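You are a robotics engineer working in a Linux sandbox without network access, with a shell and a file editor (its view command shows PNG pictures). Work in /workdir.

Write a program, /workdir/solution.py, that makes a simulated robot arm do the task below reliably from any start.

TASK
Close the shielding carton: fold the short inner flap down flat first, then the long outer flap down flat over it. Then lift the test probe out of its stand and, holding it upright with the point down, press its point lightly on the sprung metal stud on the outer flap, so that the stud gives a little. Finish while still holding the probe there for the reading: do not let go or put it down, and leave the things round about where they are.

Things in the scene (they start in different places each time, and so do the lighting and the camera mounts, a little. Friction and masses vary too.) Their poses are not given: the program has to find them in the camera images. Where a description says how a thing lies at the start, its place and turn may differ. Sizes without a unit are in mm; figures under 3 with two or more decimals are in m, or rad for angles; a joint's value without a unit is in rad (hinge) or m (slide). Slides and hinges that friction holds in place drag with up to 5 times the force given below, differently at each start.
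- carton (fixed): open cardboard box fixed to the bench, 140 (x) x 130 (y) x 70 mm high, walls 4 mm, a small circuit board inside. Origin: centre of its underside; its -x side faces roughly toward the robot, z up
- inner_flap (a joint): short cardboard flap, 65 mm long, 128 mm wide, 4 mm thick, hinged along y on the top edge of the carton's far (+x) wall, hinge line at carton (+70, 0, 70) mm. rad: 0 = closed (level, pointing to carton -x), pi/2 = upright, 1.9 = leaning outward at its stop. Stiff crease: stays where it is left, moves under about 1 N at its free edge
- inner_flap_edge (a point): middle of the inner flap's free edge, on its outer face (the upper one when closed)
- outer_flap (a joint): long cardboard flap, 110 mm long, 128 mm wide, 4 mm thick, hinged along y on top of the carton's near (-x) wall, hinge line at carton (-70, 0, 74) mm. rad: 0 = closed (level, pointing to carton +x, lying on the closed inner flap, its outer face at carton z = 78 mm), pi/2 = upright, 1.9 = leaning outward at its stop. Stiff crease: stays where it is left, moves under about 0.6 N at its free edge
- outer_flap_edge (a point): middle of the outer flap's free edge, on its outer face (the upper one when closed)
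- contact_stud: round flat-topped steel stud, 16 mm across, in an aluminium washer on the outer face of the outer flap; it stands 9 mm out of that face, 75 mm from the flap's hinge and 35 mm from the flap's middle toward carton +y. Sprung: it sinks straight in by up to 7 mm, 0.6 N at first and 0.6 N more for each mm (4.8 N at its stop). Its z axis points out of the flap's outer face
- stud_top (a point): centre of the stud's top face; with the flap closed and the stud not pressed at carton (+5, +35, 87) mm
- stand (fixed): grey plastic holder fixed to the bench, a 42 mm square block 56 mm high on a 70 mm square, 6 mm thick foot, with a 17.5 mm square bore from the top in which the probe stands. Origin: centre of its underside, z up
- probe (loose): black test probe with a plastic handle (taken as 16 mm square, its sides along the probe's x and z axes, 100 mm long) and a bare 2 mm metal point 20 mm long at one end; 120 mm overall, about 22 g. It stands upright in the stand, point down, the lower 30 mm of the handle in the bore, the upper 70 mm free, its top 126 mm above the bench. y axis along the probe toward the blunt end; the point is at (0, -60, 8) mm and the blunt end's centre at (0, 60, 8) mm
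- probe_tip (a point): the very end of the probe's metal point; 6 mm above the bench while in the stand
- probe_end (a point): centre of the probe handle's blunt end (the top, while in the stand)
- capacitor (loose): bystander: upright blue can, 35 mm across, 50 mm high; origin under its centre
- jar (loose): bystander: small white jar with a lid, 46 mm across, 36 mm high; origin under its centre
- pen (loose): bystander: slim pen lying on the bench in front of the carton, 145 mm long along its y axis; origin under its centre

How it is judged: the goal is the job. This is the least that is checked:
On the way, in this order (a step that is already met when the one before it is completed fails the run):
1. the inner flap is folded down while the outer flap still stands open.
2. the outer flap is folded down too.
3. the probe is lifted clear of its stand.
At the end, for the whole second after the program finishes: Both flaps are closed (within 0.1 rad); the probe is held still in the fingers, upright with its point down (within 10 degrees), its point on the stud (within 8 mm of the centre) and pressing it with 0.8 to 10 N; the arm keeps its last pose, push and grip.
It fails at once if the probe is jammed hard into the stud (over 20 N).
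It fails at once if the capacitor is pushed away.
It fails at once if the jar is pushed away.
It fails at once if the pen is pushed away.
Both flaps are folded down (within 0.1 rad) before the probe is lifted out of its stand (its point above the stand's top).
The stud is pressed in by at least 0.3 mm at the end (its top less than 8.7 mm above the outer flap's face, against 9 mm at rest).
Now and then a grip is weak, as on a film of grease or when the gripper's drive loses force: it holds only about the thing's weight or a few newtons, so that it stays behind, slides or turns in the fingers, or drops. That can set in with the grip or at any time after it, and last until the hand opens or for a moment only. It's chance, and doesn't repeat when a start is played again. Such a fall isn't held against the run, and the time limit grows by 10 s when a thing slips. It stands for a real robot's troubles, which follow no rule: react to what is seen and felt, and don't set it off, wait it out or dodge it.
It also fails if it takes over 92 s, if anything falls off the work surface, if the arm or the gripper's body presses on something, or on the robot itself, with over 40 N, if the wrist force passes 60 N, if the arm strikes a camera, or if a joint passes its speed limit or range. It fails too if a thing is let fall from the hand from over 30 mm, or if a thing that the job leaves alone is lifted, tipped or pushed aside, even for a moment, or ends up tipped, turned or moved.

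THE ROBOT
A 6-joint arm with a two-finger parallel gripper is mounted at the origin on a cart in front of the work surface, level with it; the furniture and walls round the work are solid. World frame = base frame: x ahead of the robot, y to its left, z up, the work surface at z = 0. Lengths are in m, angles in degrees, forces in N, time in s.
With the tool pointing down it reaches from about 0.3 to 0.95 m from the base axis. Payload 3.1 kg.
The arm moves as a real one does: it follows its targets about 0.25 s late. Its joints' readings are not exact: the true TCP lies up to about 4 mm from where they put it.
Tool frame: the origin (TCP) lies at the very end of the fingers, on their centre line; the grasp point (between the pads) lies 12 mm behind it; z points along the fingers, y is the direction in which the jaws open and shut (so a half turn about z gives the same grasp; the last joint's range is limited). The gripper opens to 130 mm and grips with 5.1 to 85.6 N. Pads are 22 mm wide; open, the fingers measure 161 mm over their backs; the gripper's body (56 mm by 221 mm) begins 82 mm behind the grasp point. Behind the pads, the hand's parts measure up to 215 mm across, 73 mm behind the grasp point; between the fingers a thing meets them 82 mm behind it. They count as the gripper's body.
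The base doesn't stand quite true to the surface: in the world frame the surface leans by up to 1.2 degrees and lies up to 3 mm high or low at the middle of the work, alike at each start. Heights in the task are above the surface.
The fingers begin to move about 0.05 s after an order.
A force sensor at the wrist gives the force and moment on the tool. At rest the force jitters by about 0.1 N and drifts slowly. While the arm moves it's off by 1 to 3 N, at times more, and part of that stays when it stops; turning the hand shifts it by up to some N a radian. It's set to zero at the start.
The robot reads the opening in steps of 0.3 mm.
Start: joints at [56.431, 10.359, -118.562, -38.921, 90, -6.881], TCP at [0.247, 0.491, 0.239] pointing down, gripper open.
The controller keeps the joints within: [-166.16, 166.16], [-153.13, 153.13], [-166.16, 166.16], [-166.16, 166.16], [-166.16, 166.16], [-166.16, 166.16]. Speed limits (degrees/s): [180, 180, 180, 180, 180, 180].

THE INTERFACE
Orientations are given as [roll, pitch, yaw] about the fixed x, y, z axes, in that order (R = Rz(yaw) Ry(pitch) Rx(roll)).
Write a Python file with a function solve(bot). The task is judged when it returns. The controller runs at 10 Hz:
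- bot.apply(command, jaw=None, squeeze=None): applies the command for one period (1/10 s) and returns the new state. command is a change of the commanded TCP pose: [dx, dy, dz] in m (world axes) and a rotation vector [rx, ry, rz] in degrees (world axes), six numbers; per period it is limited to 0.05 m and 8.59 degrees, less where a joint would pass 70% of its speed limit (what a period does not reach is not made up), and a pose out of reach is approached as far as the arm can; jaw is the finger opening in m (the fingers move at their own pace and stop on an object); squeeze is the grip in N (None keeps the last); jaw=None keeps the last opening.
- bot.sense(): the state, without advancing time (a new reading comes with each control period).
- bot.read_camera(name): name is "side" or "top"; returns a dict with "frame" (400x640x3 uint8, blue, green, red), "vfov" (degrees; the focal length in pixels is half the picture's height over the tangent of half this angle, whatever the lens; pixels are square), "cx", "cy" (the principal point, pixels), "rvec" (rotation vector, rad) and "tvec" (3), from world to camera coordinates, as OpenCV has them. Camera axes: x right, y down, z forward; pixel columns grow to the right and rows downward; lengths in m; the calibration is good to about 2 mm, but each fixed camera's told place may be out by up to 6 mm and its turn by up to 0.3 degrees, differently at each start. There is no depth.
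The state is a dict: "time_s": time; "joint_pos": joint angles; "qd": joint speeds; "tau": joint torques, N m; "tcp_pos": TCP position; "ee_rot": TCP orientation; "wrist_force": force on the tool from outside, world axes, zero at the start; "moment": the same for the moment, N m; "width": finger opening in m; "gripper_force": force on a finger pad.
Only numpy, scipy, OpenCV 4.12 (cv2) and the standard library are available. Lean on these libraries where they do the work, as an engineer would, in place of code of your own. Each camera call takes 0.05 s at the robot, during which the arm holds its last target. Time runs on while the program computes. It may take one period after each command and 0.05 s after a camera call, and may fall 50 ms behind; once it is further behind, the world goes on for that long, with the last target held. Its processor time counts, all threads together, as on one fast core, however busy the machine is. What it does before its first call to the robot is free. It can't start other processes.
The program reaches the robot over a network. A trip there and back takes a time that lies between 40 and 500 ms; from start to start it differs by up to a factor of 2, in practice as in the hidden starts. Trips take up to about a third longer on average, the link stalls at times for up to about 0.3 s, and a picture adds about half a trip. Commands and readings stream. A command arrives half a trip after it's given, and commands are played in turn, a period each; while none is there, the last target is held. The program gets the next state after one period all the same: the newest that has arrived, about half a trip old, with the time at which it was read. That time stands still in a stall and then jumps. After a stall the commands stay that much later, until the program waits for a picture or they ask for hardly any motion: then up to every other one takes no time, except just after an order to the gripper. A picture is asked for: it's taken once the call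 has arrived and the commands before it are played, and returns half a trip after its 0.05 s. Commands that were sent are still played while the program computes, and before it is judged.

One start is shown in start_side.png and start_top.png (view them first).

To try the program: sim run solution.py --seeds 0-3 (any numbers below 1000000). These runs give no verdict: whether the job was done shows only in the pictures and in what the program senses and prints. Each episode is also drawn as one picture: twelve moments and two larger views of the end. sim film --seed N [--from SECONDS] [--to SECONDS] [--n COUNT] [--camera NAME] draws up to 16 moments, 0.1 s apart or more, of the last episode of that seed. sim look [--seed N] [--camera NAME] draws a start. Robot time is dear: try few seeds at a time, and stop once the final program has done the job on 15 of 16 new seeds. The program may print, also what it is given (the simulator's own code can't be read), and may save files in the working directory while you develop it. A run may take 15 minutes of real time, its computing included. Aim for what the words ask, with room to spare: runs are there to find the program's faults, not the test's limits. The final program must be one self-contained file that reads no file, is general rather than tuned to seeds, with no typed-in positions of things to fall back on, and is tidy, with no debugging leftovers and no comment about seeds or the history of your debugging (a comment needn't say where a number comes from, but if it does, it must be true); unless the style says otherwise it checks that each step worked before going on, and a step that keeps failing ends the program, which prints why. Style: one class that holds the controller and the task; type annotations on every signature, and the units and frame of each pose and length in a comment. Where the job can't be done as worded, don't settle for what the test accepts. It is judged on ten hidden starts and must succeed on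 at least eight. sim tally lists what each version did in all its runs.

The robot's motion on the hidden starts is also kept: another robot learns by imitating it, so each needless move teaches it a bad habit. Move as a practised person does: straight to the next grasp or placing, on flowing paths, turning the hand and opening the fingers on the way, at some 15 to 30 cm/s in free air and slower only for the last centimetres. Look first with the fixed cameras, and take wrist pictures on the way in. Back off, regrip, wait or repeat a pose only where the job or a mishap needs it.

View /workdir/start_side.png

View /workdir/start_top.png

```bash
cd /workdir; ls -la; sim --help; sim run --help; sim look --help; sim film --help; nproc; python3 -c "import cv2,scipy,numpy;print(cv2.__version__,scipy.__version__,numpy.__version__)"
```

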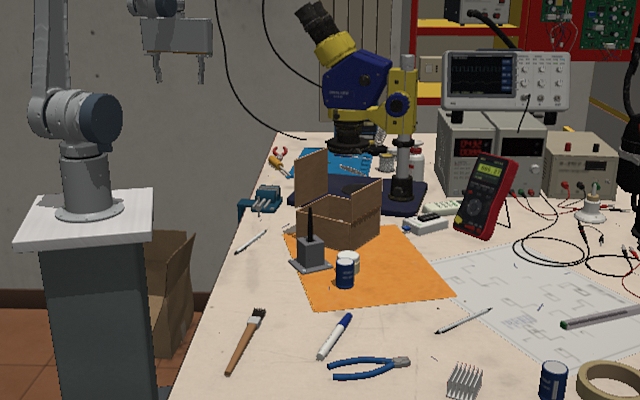

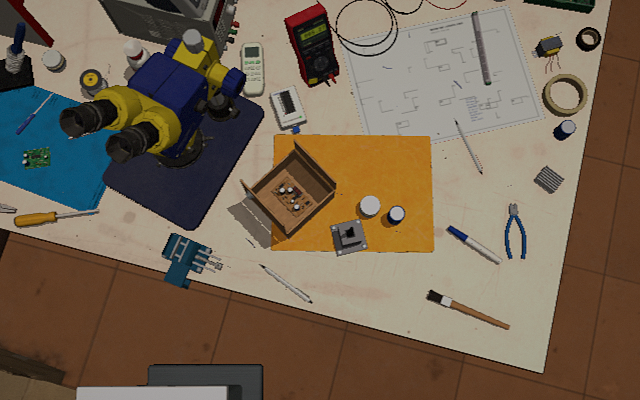

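```text
total 752
drwxr-xr-x  3 agent agent   4096 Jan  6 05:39 .
drwxr-xr-x 23 root  root    4096 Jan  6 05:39 ..
drwxr-xr-x  2 agent agent   4096 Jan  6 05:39 pics
-rw-r--r--  1 agent agent 359654 Jan  1  1970 start_side.png
-rw-r--r--  1 agent agent 396356 Jan  1  1970 start_top.png
usage: sim [-h] {run,look,film,tally} ...

positional arguments:
  {run,look,film,tally}

options:
  -h, --help            show this help message and exit
usage: sim run [-h] [--seeds SEEDS] [--film] program

positional arguments:
  program

options:
  -h, --help     show this help message and exit
  --seeds SEEDS
  --film
usage: sim look [-h] [--seed SEED] [--camera CAMERA]

options:
  -h, --help       show this help message and exit
  --seed SEED
  --camera CAMERA
usage: sim film [-h] [--seed SEED] [--from START] [--to STOP] [--n N]
                [--camera CAMERA]

options:
  -h, --help       show this help message and exit
  --seed SEED
  --from START
  --to STOP
  --n N
  --camera CAMERA
4
4.12.0 1.16.1 2.3.5
```

```bash
cd /workdir; for s in 0 1 2 3; do sim look --seed $s; done; sim look --seed 0 --camera top; ls -la pics; python3 -c "import matplotlib; print(matplotlib.__version__)"; sim tally
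```

```text
picture: /workdir/pics/look_1.png
picture: /workdir/pics/look_2.png
picture: /workdir/pics/look_3.png
picture: /workdir/pics/look_4.png
picture: /workdir/pics/look_5.png
total 1808
drwxr-xr-x 2 agent agent   4096 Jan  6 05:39 .
drwxr-xr-x 3 agent agent   4096 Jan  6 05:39 ..
-rw-r--r-- 1 agent agent 355339 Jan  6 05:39 look_1.png
-rw-r--r-- 1 agent agent 356719 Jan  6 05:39 look_2.png
-rw-r--r-- 1 agent agent 362400 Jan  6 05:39 look_3.png
-rw-r--r-- 1 agent agent 360831 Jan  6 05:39 look_4.png
-rw-r--r-- 1 agent agent 393305 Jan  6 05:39 look_5.png
no runs yet
Traceback (most recent call last):
  File "<string>", line 1, in <module>
    import matplotlib; print(matplotlib.__version__)
    ^^^^^^^^^^^^^^^^^
ModuleNotFoundError: No module named 'matplotlib'
```

```bash
cd /workdir; mkdir -p data; cat > cap.py <<'E'
import pickle, time, os, numpy as np
def solve(bot):
    s=bot.sense()
    d={'s':s}
    for n in ('side','top'):
        d[n]=bot.read_camera(n); print(n,bot.sense()['time_s'],{k:v for k,v in d[n].items() if k!='frame'})
    d['side2']=bot.read_camera('side')
    print(s)
    k=len(os.listdir('/workdir/data'))
    pickle.dump(d,open('/workdir/data/c%d.pkl'%k,'wb'))
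E
time sim run cap.py --seeds 0; ls data pics
```

```text
seed 0: ran (2.22 s)
  peaks (forces smoothed over 0.04 s; joint_speed as a share of its limit): {'wrist_N': 0.02, 'joint_speed': 0.0}
  printed:
    side 0.1917 {'vfov': 34.736401804347835, 'cx': 323.2603566864658, 'cy': 198.9451510388807, 'rvec': array([ 1.8606131 , -0.24546248,  0.14833291]), 'tvec': array([-0.57787362,  0.06652205,  1.57868627])}
    top 0.5083 {'vfov': 34.44340520469618, 'cx': 317.03438415243295, 'cy': 197.36605422282784, 'rvec': array([ 2.11184758, -2.10934163,  0.19492486]), 'tvec': array([-0.34537661,  0.53835843,  1.34289058])}
    {'time_s': 0.0, 'joint_pos': array([  56.45641114,   10.35943884, -118.80074711,  -38.77763766,
             90.12430858,   -6.8804588 ]), 'qd': array([ 0.02222404, -0.02130373, -0.05169176, -0.03016391, -0.04912392,
           -0.02066785]), 'tau': array([-3.54584334e-02, -2.66496053e+01,  1.45652165e+01, -4.38106957e+00,
            8.10873749e-02,  1.85671541e-03]), 'tcp_pos': array([0.24493303, 0.48969985, 0.23611131]), 'ee_rot': array([-179.83075755,    0.36490132,   63.33699389]), 'wrist_force': array([0., 0., 0.]), 'moment': array([-4.37935637e-05, -6.16189432e-04,  3.72739396e-04]), 'gripper_force': 0.0, 'width': 0.130467}
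1 run
data:
c0.pkl

pics:
look_1.png
look_2.png
look_3.png
look_4.png
look_5.png

real	0m3.418s
user	0m0.018s
sys	0m0.011s
```

```bash
cd /workdir; sim run cap.py --seeds 1-11 | grep -E "seed|side|top"; ls data pics
```

```text
seed 1: ran (2.39 s)
    side 0.2417 {'vfov': 34.736401804347835, 'cx': 323.2603566864658, 'cy': 198.9451510388807, 'rvec': array([ 1.89720813, -0.22823198,  0.14696886]), 'tvec': array([-0.57929854,  0.0283567 ,  1.58499713])}
    top 0.6583 {'vfov': 34.44340520469618, 'cx': 317.03438415243295, 'cy': 197.36605422282784, 'rvec': array([ 2.10376214, -2.14664684,  0.17295889]), 'tvec': array([-0.35168728,  0.5117943 ,  1.34959509])}
seed 2: ran (2.52 s)
    side 0.2917 {'vfov': 34.736401804347835, 'cx': 323.2603566864658, 'cy': 198.9451510388807, 'rvec': array([ 1.86039037, -0.23066658,  0.14587418]), 'tvec': array([-0.58548171,  0.0837161 ,  1.58476917])}
    top 0.6833 {'vfov': 34.44340520469618, 'cx': 317.03438415243295, 'cy': 197.36605422282784, 'rvec': array([ 2.07659844, -2.14269956,  0.18111337]), 'tvec': array([-0.33986177,  0.53418562,  1.37368834])}
seed 3: ran (2.23 s)
    side 0.2167 {'vfov': 34.736401804347835, 'cx': 323.2603566864658, 'cy': 198.9451510388807, 'rvec': array([ 1.88521803, -0.20433937,  0.18741129]), 'tvec': array([-0.5901033 ,  0.02189505,  1.58313835])}
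    top 0.5167 {'vfov': 34.44340520469618, 'cx': 317.03438415243295, 'cy': 197.36605422282784, 'rvec': array([ 2.10228201, -2.13240747,  0.17031396]), 'tvec': array([-0.34932444,  0.52514115,  1.37248933])}
seed 4: ran (2.26 s)
    side 0.2583 {'vfov': 34.736401804347835, 'cx': 323.2603566864658, 'cy': 198.9451510388807, 'rvec': array([ 1.87794711, -0.21263396,  0.18391053]), 'tvec': array([-0.59765054,  0.04797201,  1.57507002])}
    top 0.55 {'vfov': 34.44340520469618, 'cx': 317.03438415243295, 'cy': 197.36605422282784, 'rvec': array([ 2.07549077, -2.14689902,  0.20074037]), 'tvec': array([-0.34885898,  0.55324483,  1.33118521])}
seed 5: ran (2.78 s)
    side 0.45 {'vfov': 34.736401804347835, 'cx': 323.2603566864658, 'cy': 198.9451510388807, 'rvec': array([ 1.86667149, -0.21443607,  0.12957243]), 'tvec': array([-0.56167546,  0.06361094,  1.5970177 ])}
    top 0.8917 {'vfov': 34.44340520469618, 'cx': 317.03438415243295, 'cy': 197.36605422282784, 'rvec': array([ 2.06360923, -2.14767957,  0.19994968]), 'tvec': array([-0.33914827,  0.54346978,  1.36451228])}
seed 6: ran (2.31 s)
    side 0.25 {'vfov': 34.736401804347835, 'cx': 323.2603566864658, 'cy': 198.9451510388807, 'rvec': array([ 1.87990609, -0.21673132,  0.16553034]), 'tvec': array([-0.57915198,  0.04664997,  1.59289787])}
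    top 0.575 {'vfov': 34.44340520469618, 'cx': 317.03438415243295, 'cy': 197.36605422282784, 'rvec': array([ 2.13609984, -2.08968335,  0.18086783]), 'tvec': array([-0.37727868,  0.50775967,  1.37556786])}
seed 7: ran (2.41 s)
    side 0.2583 {'vfov': 34.736401804347835, 'cx': 323.2603566864658, 'cy': 198.9451510388807, 'rvec': array([ 1.85612313, -0.19550195,  0.17520768]), 'tvec': array([-0.57545137,  0.04626029,  1.59755023])}
    top 0.65 {'vfov': 34.44340520469618, 'cx': 317.03438415243295, 'cy': 197.36605422282784, 'rvec': array([ 2.11445801, -2.14612232,  0.2044795 ]), 'tvec': array([-0.37362185,  0.52096378,  1.33463446])}
seed 8: ran (2.58 s)
    side 0.3333 {'vfov': 34.736401804347835, 'cx': 323.2603566864658, 'cy': 198.9451510388807, 'rvec': array([ 1.88838223, -0.24393272,  0.1486028 ]), 'tvec': array([-0.60294507,  0.04215669,  1.57213637])}
    top 0.7583 {'vfov': 34.44340520469618, 'cx': 317.03438415243295, 'cy': 197.36605422282784, 'rvec': array([ 1.9943545 , -2.21153737,  0.20773579]), 'tvec': array([-0.31197869,  0.56655429,  1.35108194])}
seed 9: ran (2.08 s)
    side 0.175 {'vfov': 34.736401804347835, 'cx': 323.2603566864658, 'cy': 198.9451510388807, 'rvec': array([ 1.86737243, -0.19844838,  0.16766074]), 'tvec': array([-0.5860304 ,  0.04290585,  1.60121948])}
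    top 0.4333 {'vfov': 34.44340520469618, 'cx': 317.03438415243295, 'cy': 197.36605422282784, 'rvec': array([ 2.18186269, -2.01707062,  0.19877734]), 'tvec': array([-0.38105116,  0.50355619,  1.36667243])}
seed 10: ran (2.66 s)
    side 0.3167 {'vfov': 34.736401804347835, 'cx': 323.2603566864658, 'cy': 198.9451510388807, 'rvec': array([ 1.86476084, -0.1846723 ,  0.17282101]), 'tvec': array([-0.5682458 ,  0.04837041,  1.56466142])}
    top 0.775 {'vfov': 34.44340520469618, 'cx': 317.03438415243295, 'cy': 197.36605422282784, 'rvec': array([ 2.08709609, -2.15011901,  0.19806324]), 'tvec': array([-0.36270891,  0.53369654,  1.36958616])}
seed 11: ran (2.25 s)
    side 0.2417 {'vfov': 34.736401804347835, 'cx': 323.2603566864658, 'cy': 198.9451510388807, 'rvec': array([ 1.85350796, -0.19780216,  0.17149997]), 'tvec': array([-0.57303894,  0.06730935,  1.58556344])}
    top 0.55 {'vfov': 34.44340520469618, 'cx': 317.03438415243295, 'cy': 197.36605422282784, 'rvec': array([ 2.11629813, -2.08477111,  0.21076218]), 'tvec': array([-0.36263074,  0.53263124,  1.33287344])}
data:
c0.pkl
c1.pkl
c10.pkl
c11.pkl
c2.pkl
c3.pkl
c4.pkl
c5.pkl
c6.pkl
c7.pkl
c8.pkl
c9.pkl

pics:
look_1.png
look_2.png
look_3.png
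look_4.png
look_5.png
```

```bash
cd /workdir; cat > mont.py <<'E'
import pickle,cv2,numpy as np
for n,(x0,x1,y0,y1) in (('side',(240,440,130,310)),('top',(210,430,110,290))):
  for g in range(2):
    T=[]
    for k in range(6*g,6*g+6):
        d=pickle.load(open(f'data/c{k}.pkl','rb'))
        T.append(cv2.resize(d[n]['frame'][y0:y1,x0:x1],None,fx=3,fy=3,interpolation=cv2.INTER_CUBIC))
    cv2.imwrite(f'pics/m_{n}{g}.png',np.vstack([np.hstack(T[:3]),np.hstack(T[3:])]))
d=pickle.load(open(f'data/c0.pkl','rb'))
print(np.std(d['side']['frame'].astype(float)-d['side2']['frame']))
for n in('side','top'):
    R=cv2.Rodrigues(d[n]['rvec'])[0];print(-R.T@d[n]['tvec'],R[2])
E
python3 mont.py
```

View /workdir/pics/m_side0.png

View /workdir/pics/m_top0.png

View /workdir/pics/m_side1.png

View /workdir/pics/m_top1.png

```text
0.9915956009938593
[ 0.20999893 -1.58555721  0.52203661] [ 0.22586001  0.92725114 -0.29865128]
[ 0.26392129 -0.36480822  1.41764961] [ 0.19716058  0.01439791 -0.98026548]
```

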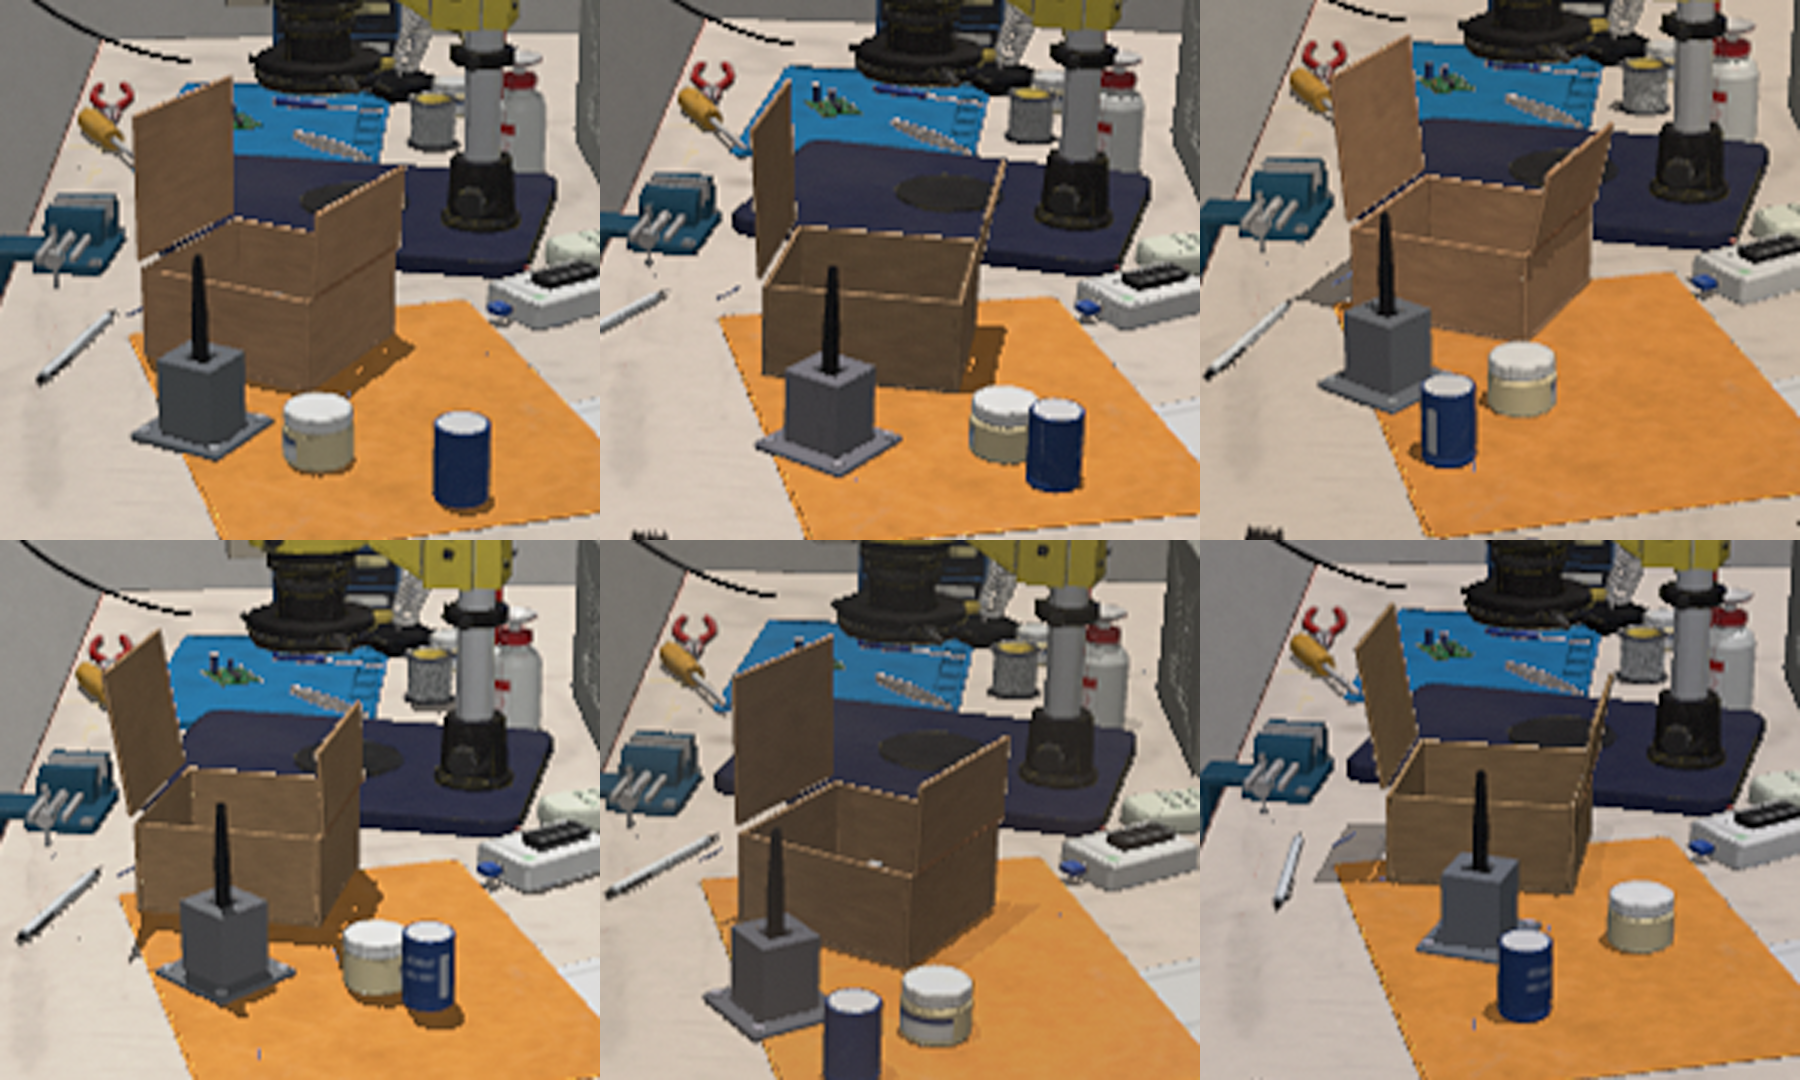

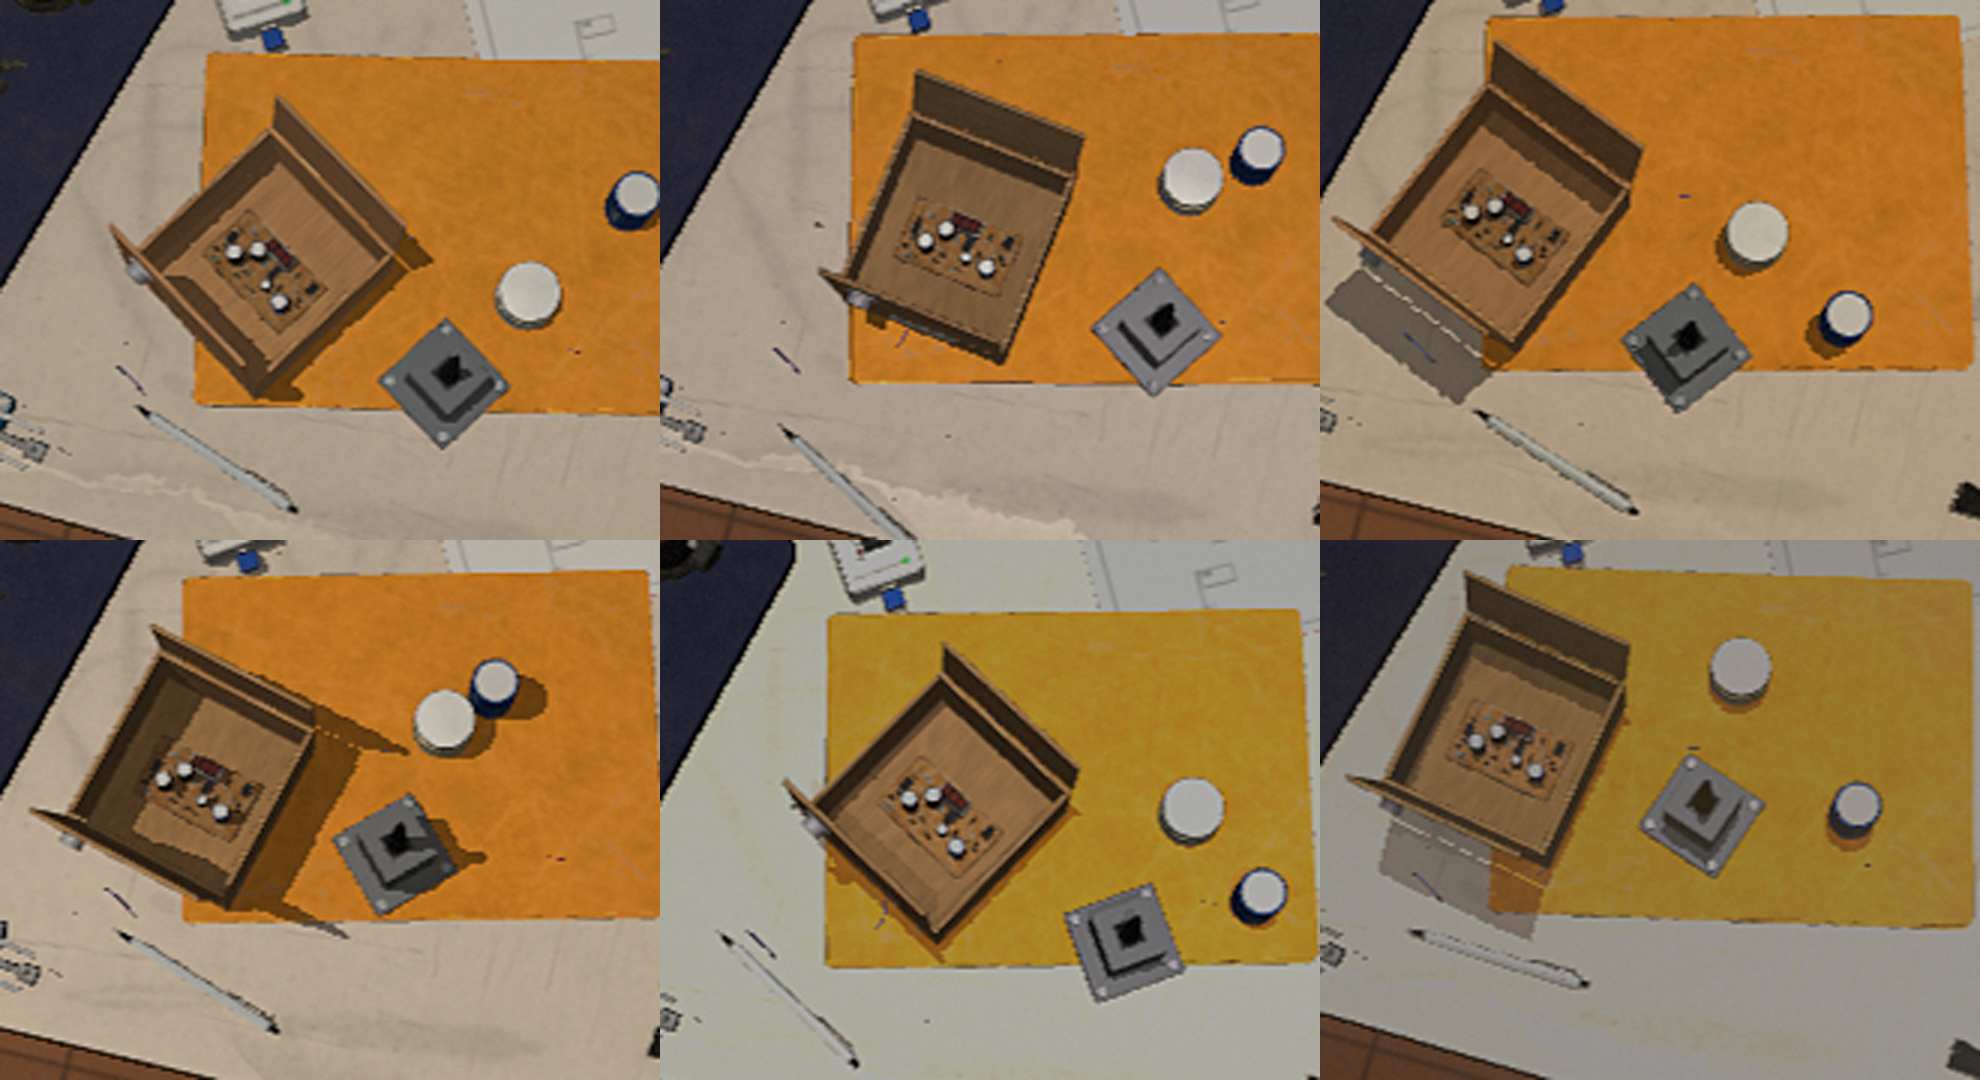

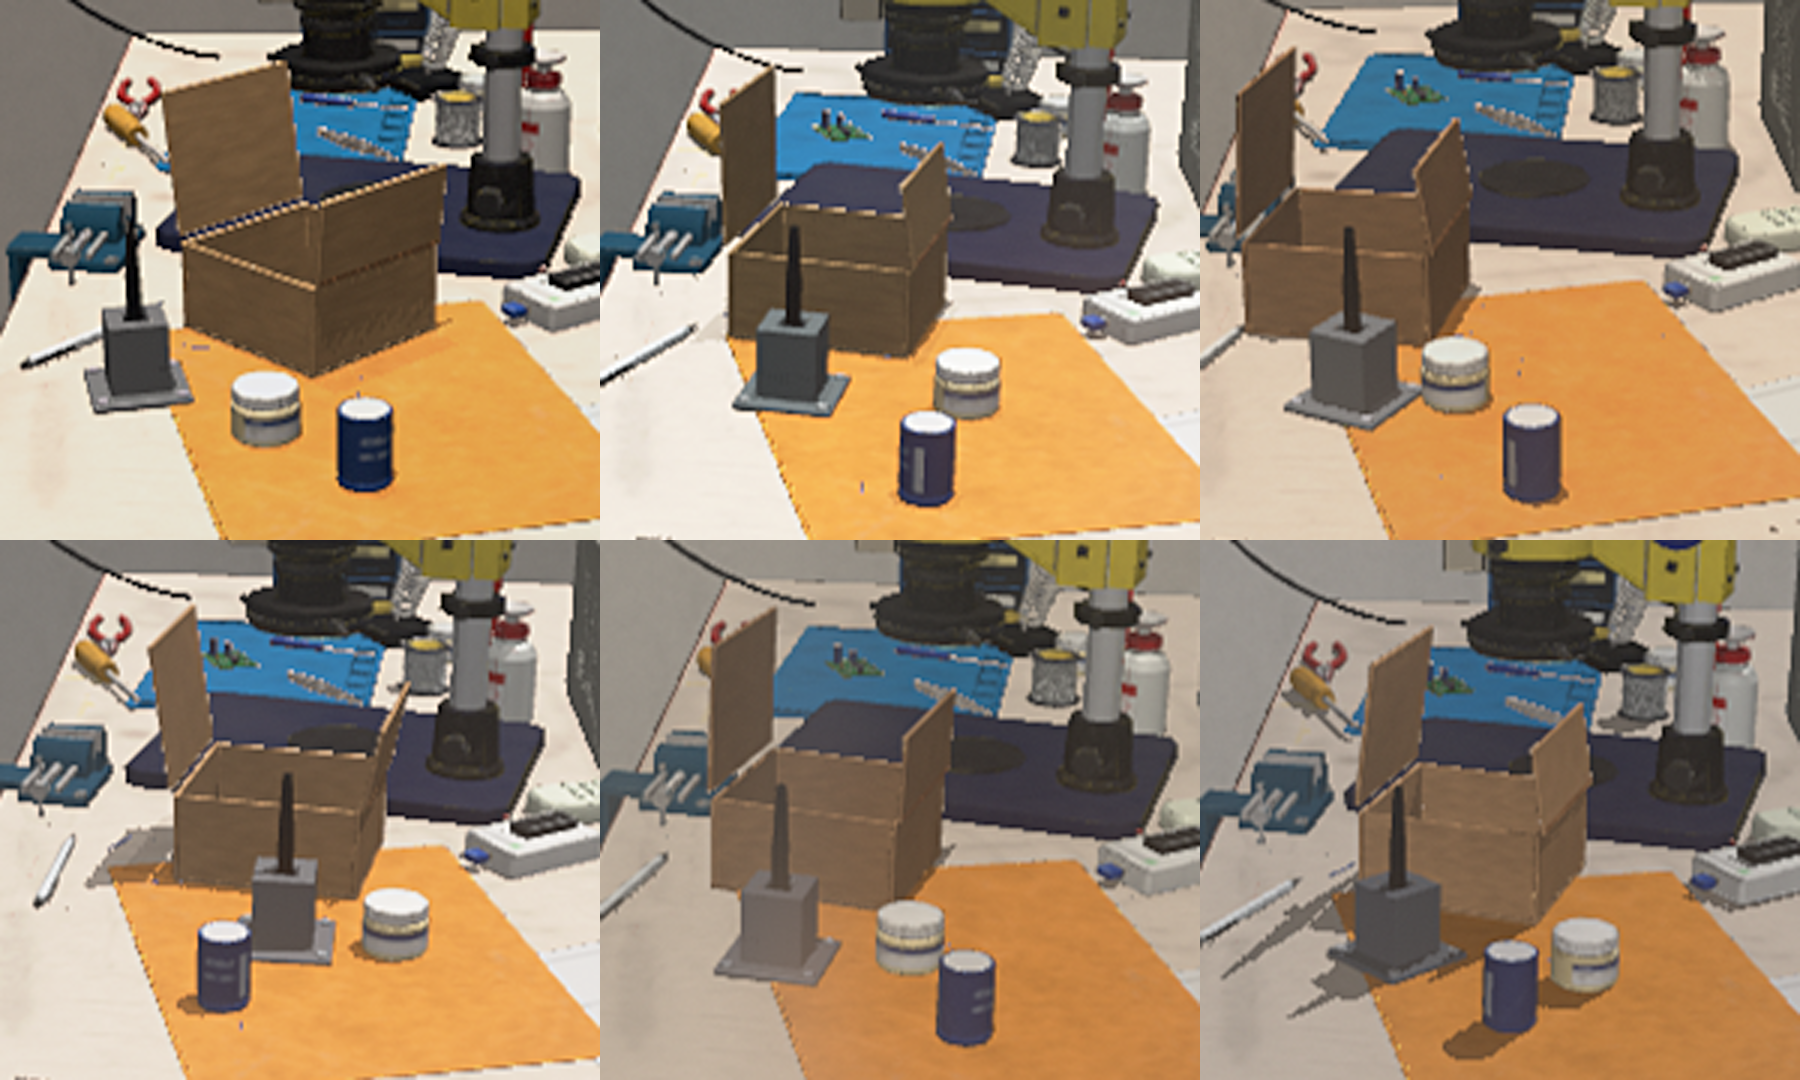

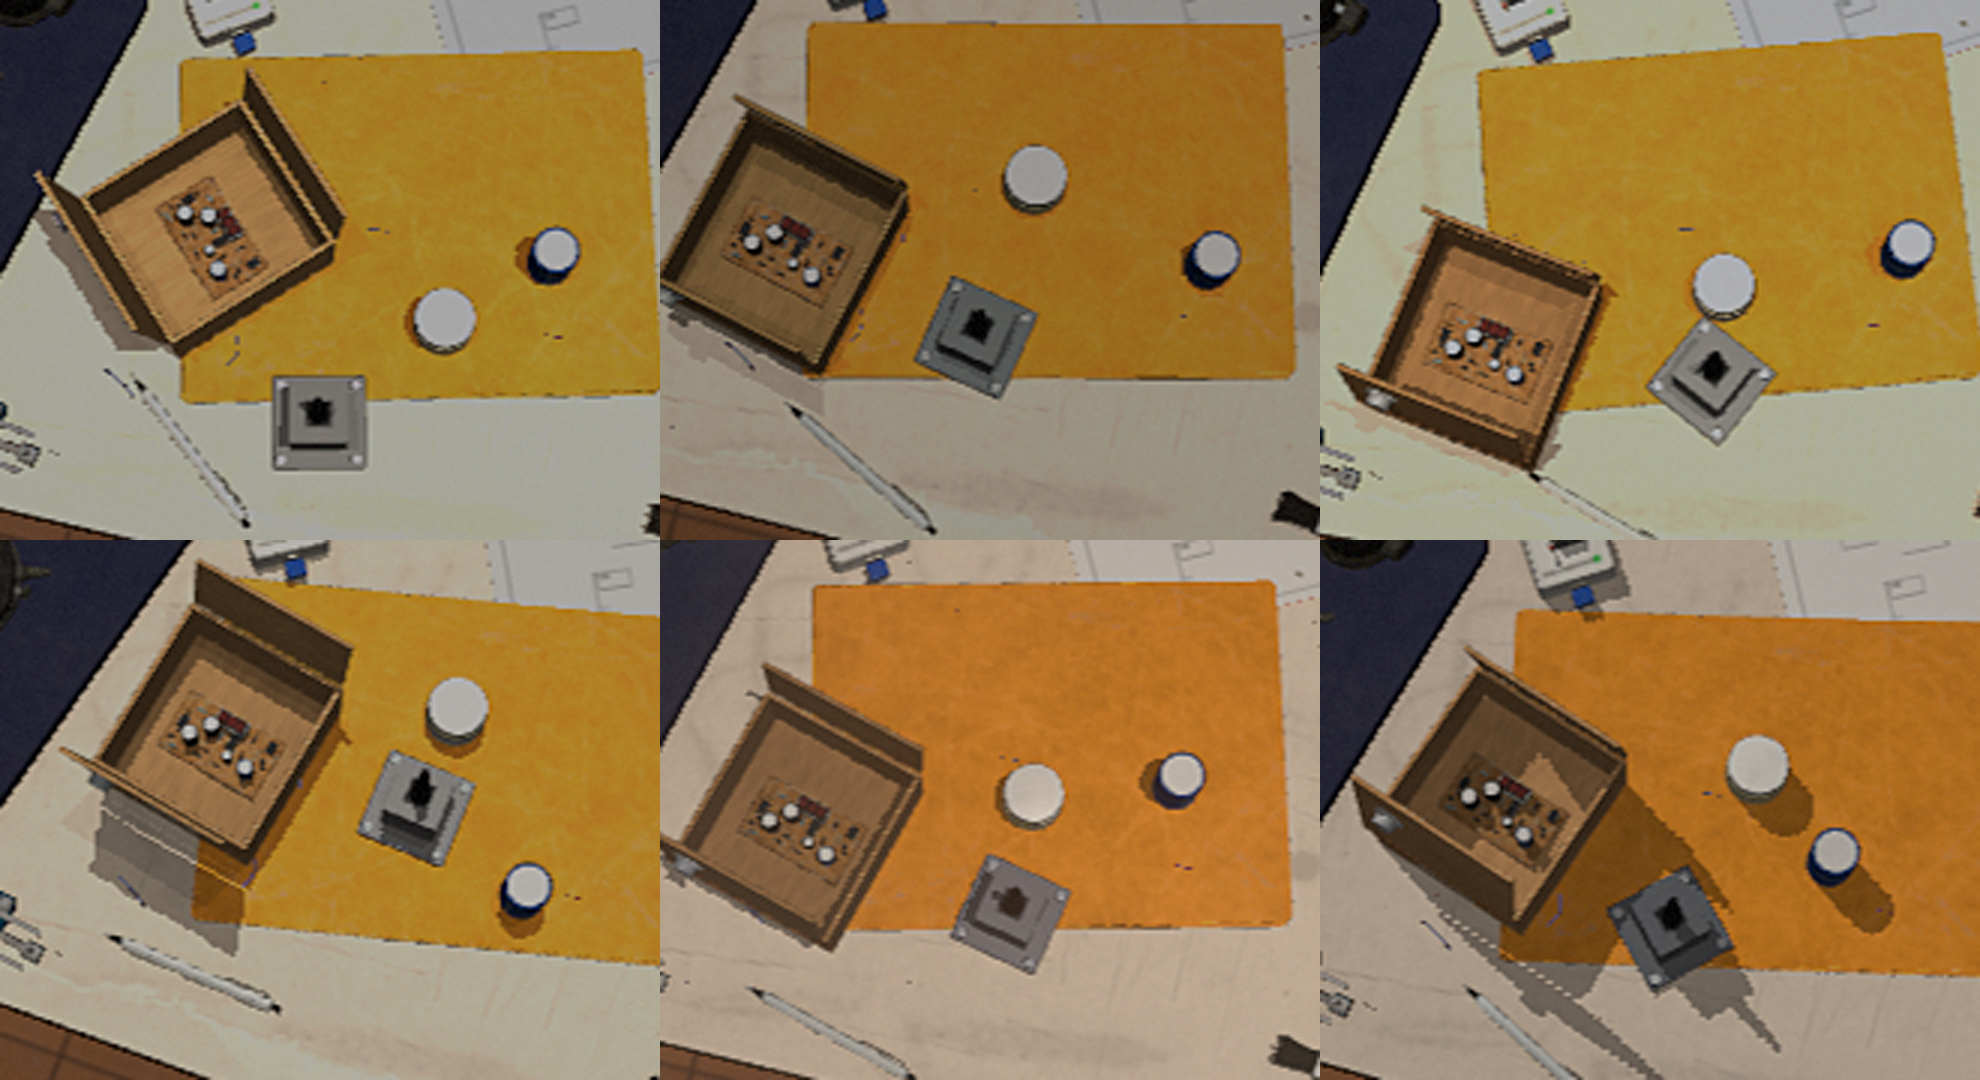

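```bash
cd /workdir; cat > an.py <<'E'
import pickle,cv2,numpy as np
np.set_printoptions(precision=4,suppress=True,linewidth=150)
D=[pickle.load(open(f'data/c{k}.pkl','rb')) for k in range(12)]
for d in D: print(d['s']['joint_pos'],d['s']['tcp_pos'],d['s']['ee_rot'])
def K(c):
    f=200/np.tan(np.radians(c['vfov']/2));return np.array([[f,0,c['cx']],[0,f,c['cy']],[0,0,1]])
def P(c): return K(c)@np.c_[cv2.Rodrigues(c['rvec'])[0],c['tvec']]
# rectified on z=0
for n in ('top','side'):
  ims=[]
  for d in D:
    H=P(d[n])[:,[0,1,3]]@np.array([[0,-.001,.75],[-.001,0,-.1],[0,0,1]])
    g=cv2.warpPerspective(d[n]['frame'],H,(700,450),flags=cv2.INTER_CUBIC|cv2.WARP_INVERSE_MAP)
    ims.append(g)
  cv2.imwrite(f'pics/rect_{n}.png',np.vstack([np.hstack(ims[:2]),np.hstack(ims[2:4])]))
d=D[0]
cv2.imwrite('pics/big.png',np.vstack([cv2.resize(d[n]['frame'],None,fx=2,fy=2,interpolation=cv2.INTER_CUBIC) for n in('side','top')]))
E
python3 an.py
```

View /workdir/pics/big.png

View /workdir/pics/rect_top.png

```text
[  56.4564   10.3594 -118.8007  -38.7776   90.1243   -6.8805] [0.2449 0.4897 0.2361] [-179.8308    0.3649   63.337 ]
[  56.4565   10.3595 -118.8009  -38.7777   90.1244   -6.8803] [0.2449 0.4897 0.2361] [-179.8306    0.3651   63.3369]
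[  56.4565   10.3595 -118.8008  -38.7777   90.1243   -6.8803] [0.2449 0.4897 0.2361] [-179.8307    0.365    63.3369]
[  56.4566   10.3595 -118.8008  -38.7776   90.1243   -6.8802] [0.2449 0.4897 0.2361] [-179.8308    0.365    63.3369]
[  56.4565   10.3595 -118.8008  -38.7776   90.1243   -6.8803] [0.2449 0.4897 0.2361] [-179.8307    0.3651   63.3369]
[  56.4564   10.3594 -118.8008  -38.7777   90.1242   -6.8802] [0.2449 0.4897 0.2361] [-179.8308    0.3649   63.3368]
[  56.4565   10.3594 -118.8008  -38.7778   90.1244   -6.8804] [0.2449 0.4897 0.2361] [-179.8307    0.3649   63.337 ]
[  56.4564   10.3595 -118.8009  -38.7778   90.1243   -6.8804] [0.2449 0.4897 0.2361] [-179.8307    0.3649   63.3369]
[  56.4565   10.3595 -118.801   -38.7776   90.1244   -6.8802] [0.2449 0.4897 0.2361] [-179.8306    0.3652   63.3368]
[  56.4566   10.3594 -118.8007  -38.7775   90.1242   -6.8803] [0.2449 0.4897 0.2361] [-179.8308    0.365    63.337 ]
[  56.4565   10.3596 -118.8008  -38.7776   90.1244   -6.8804] [0.2449 0.4897 0.2361] [-179.8307    0.3652   63.337 ]
[  56.4566   10.3595 -118.8009  -38.7778   90.1244   -6.8802] [0.2449 0.4897 0.2361] [-179.8307    0.3649   63.3369]
```

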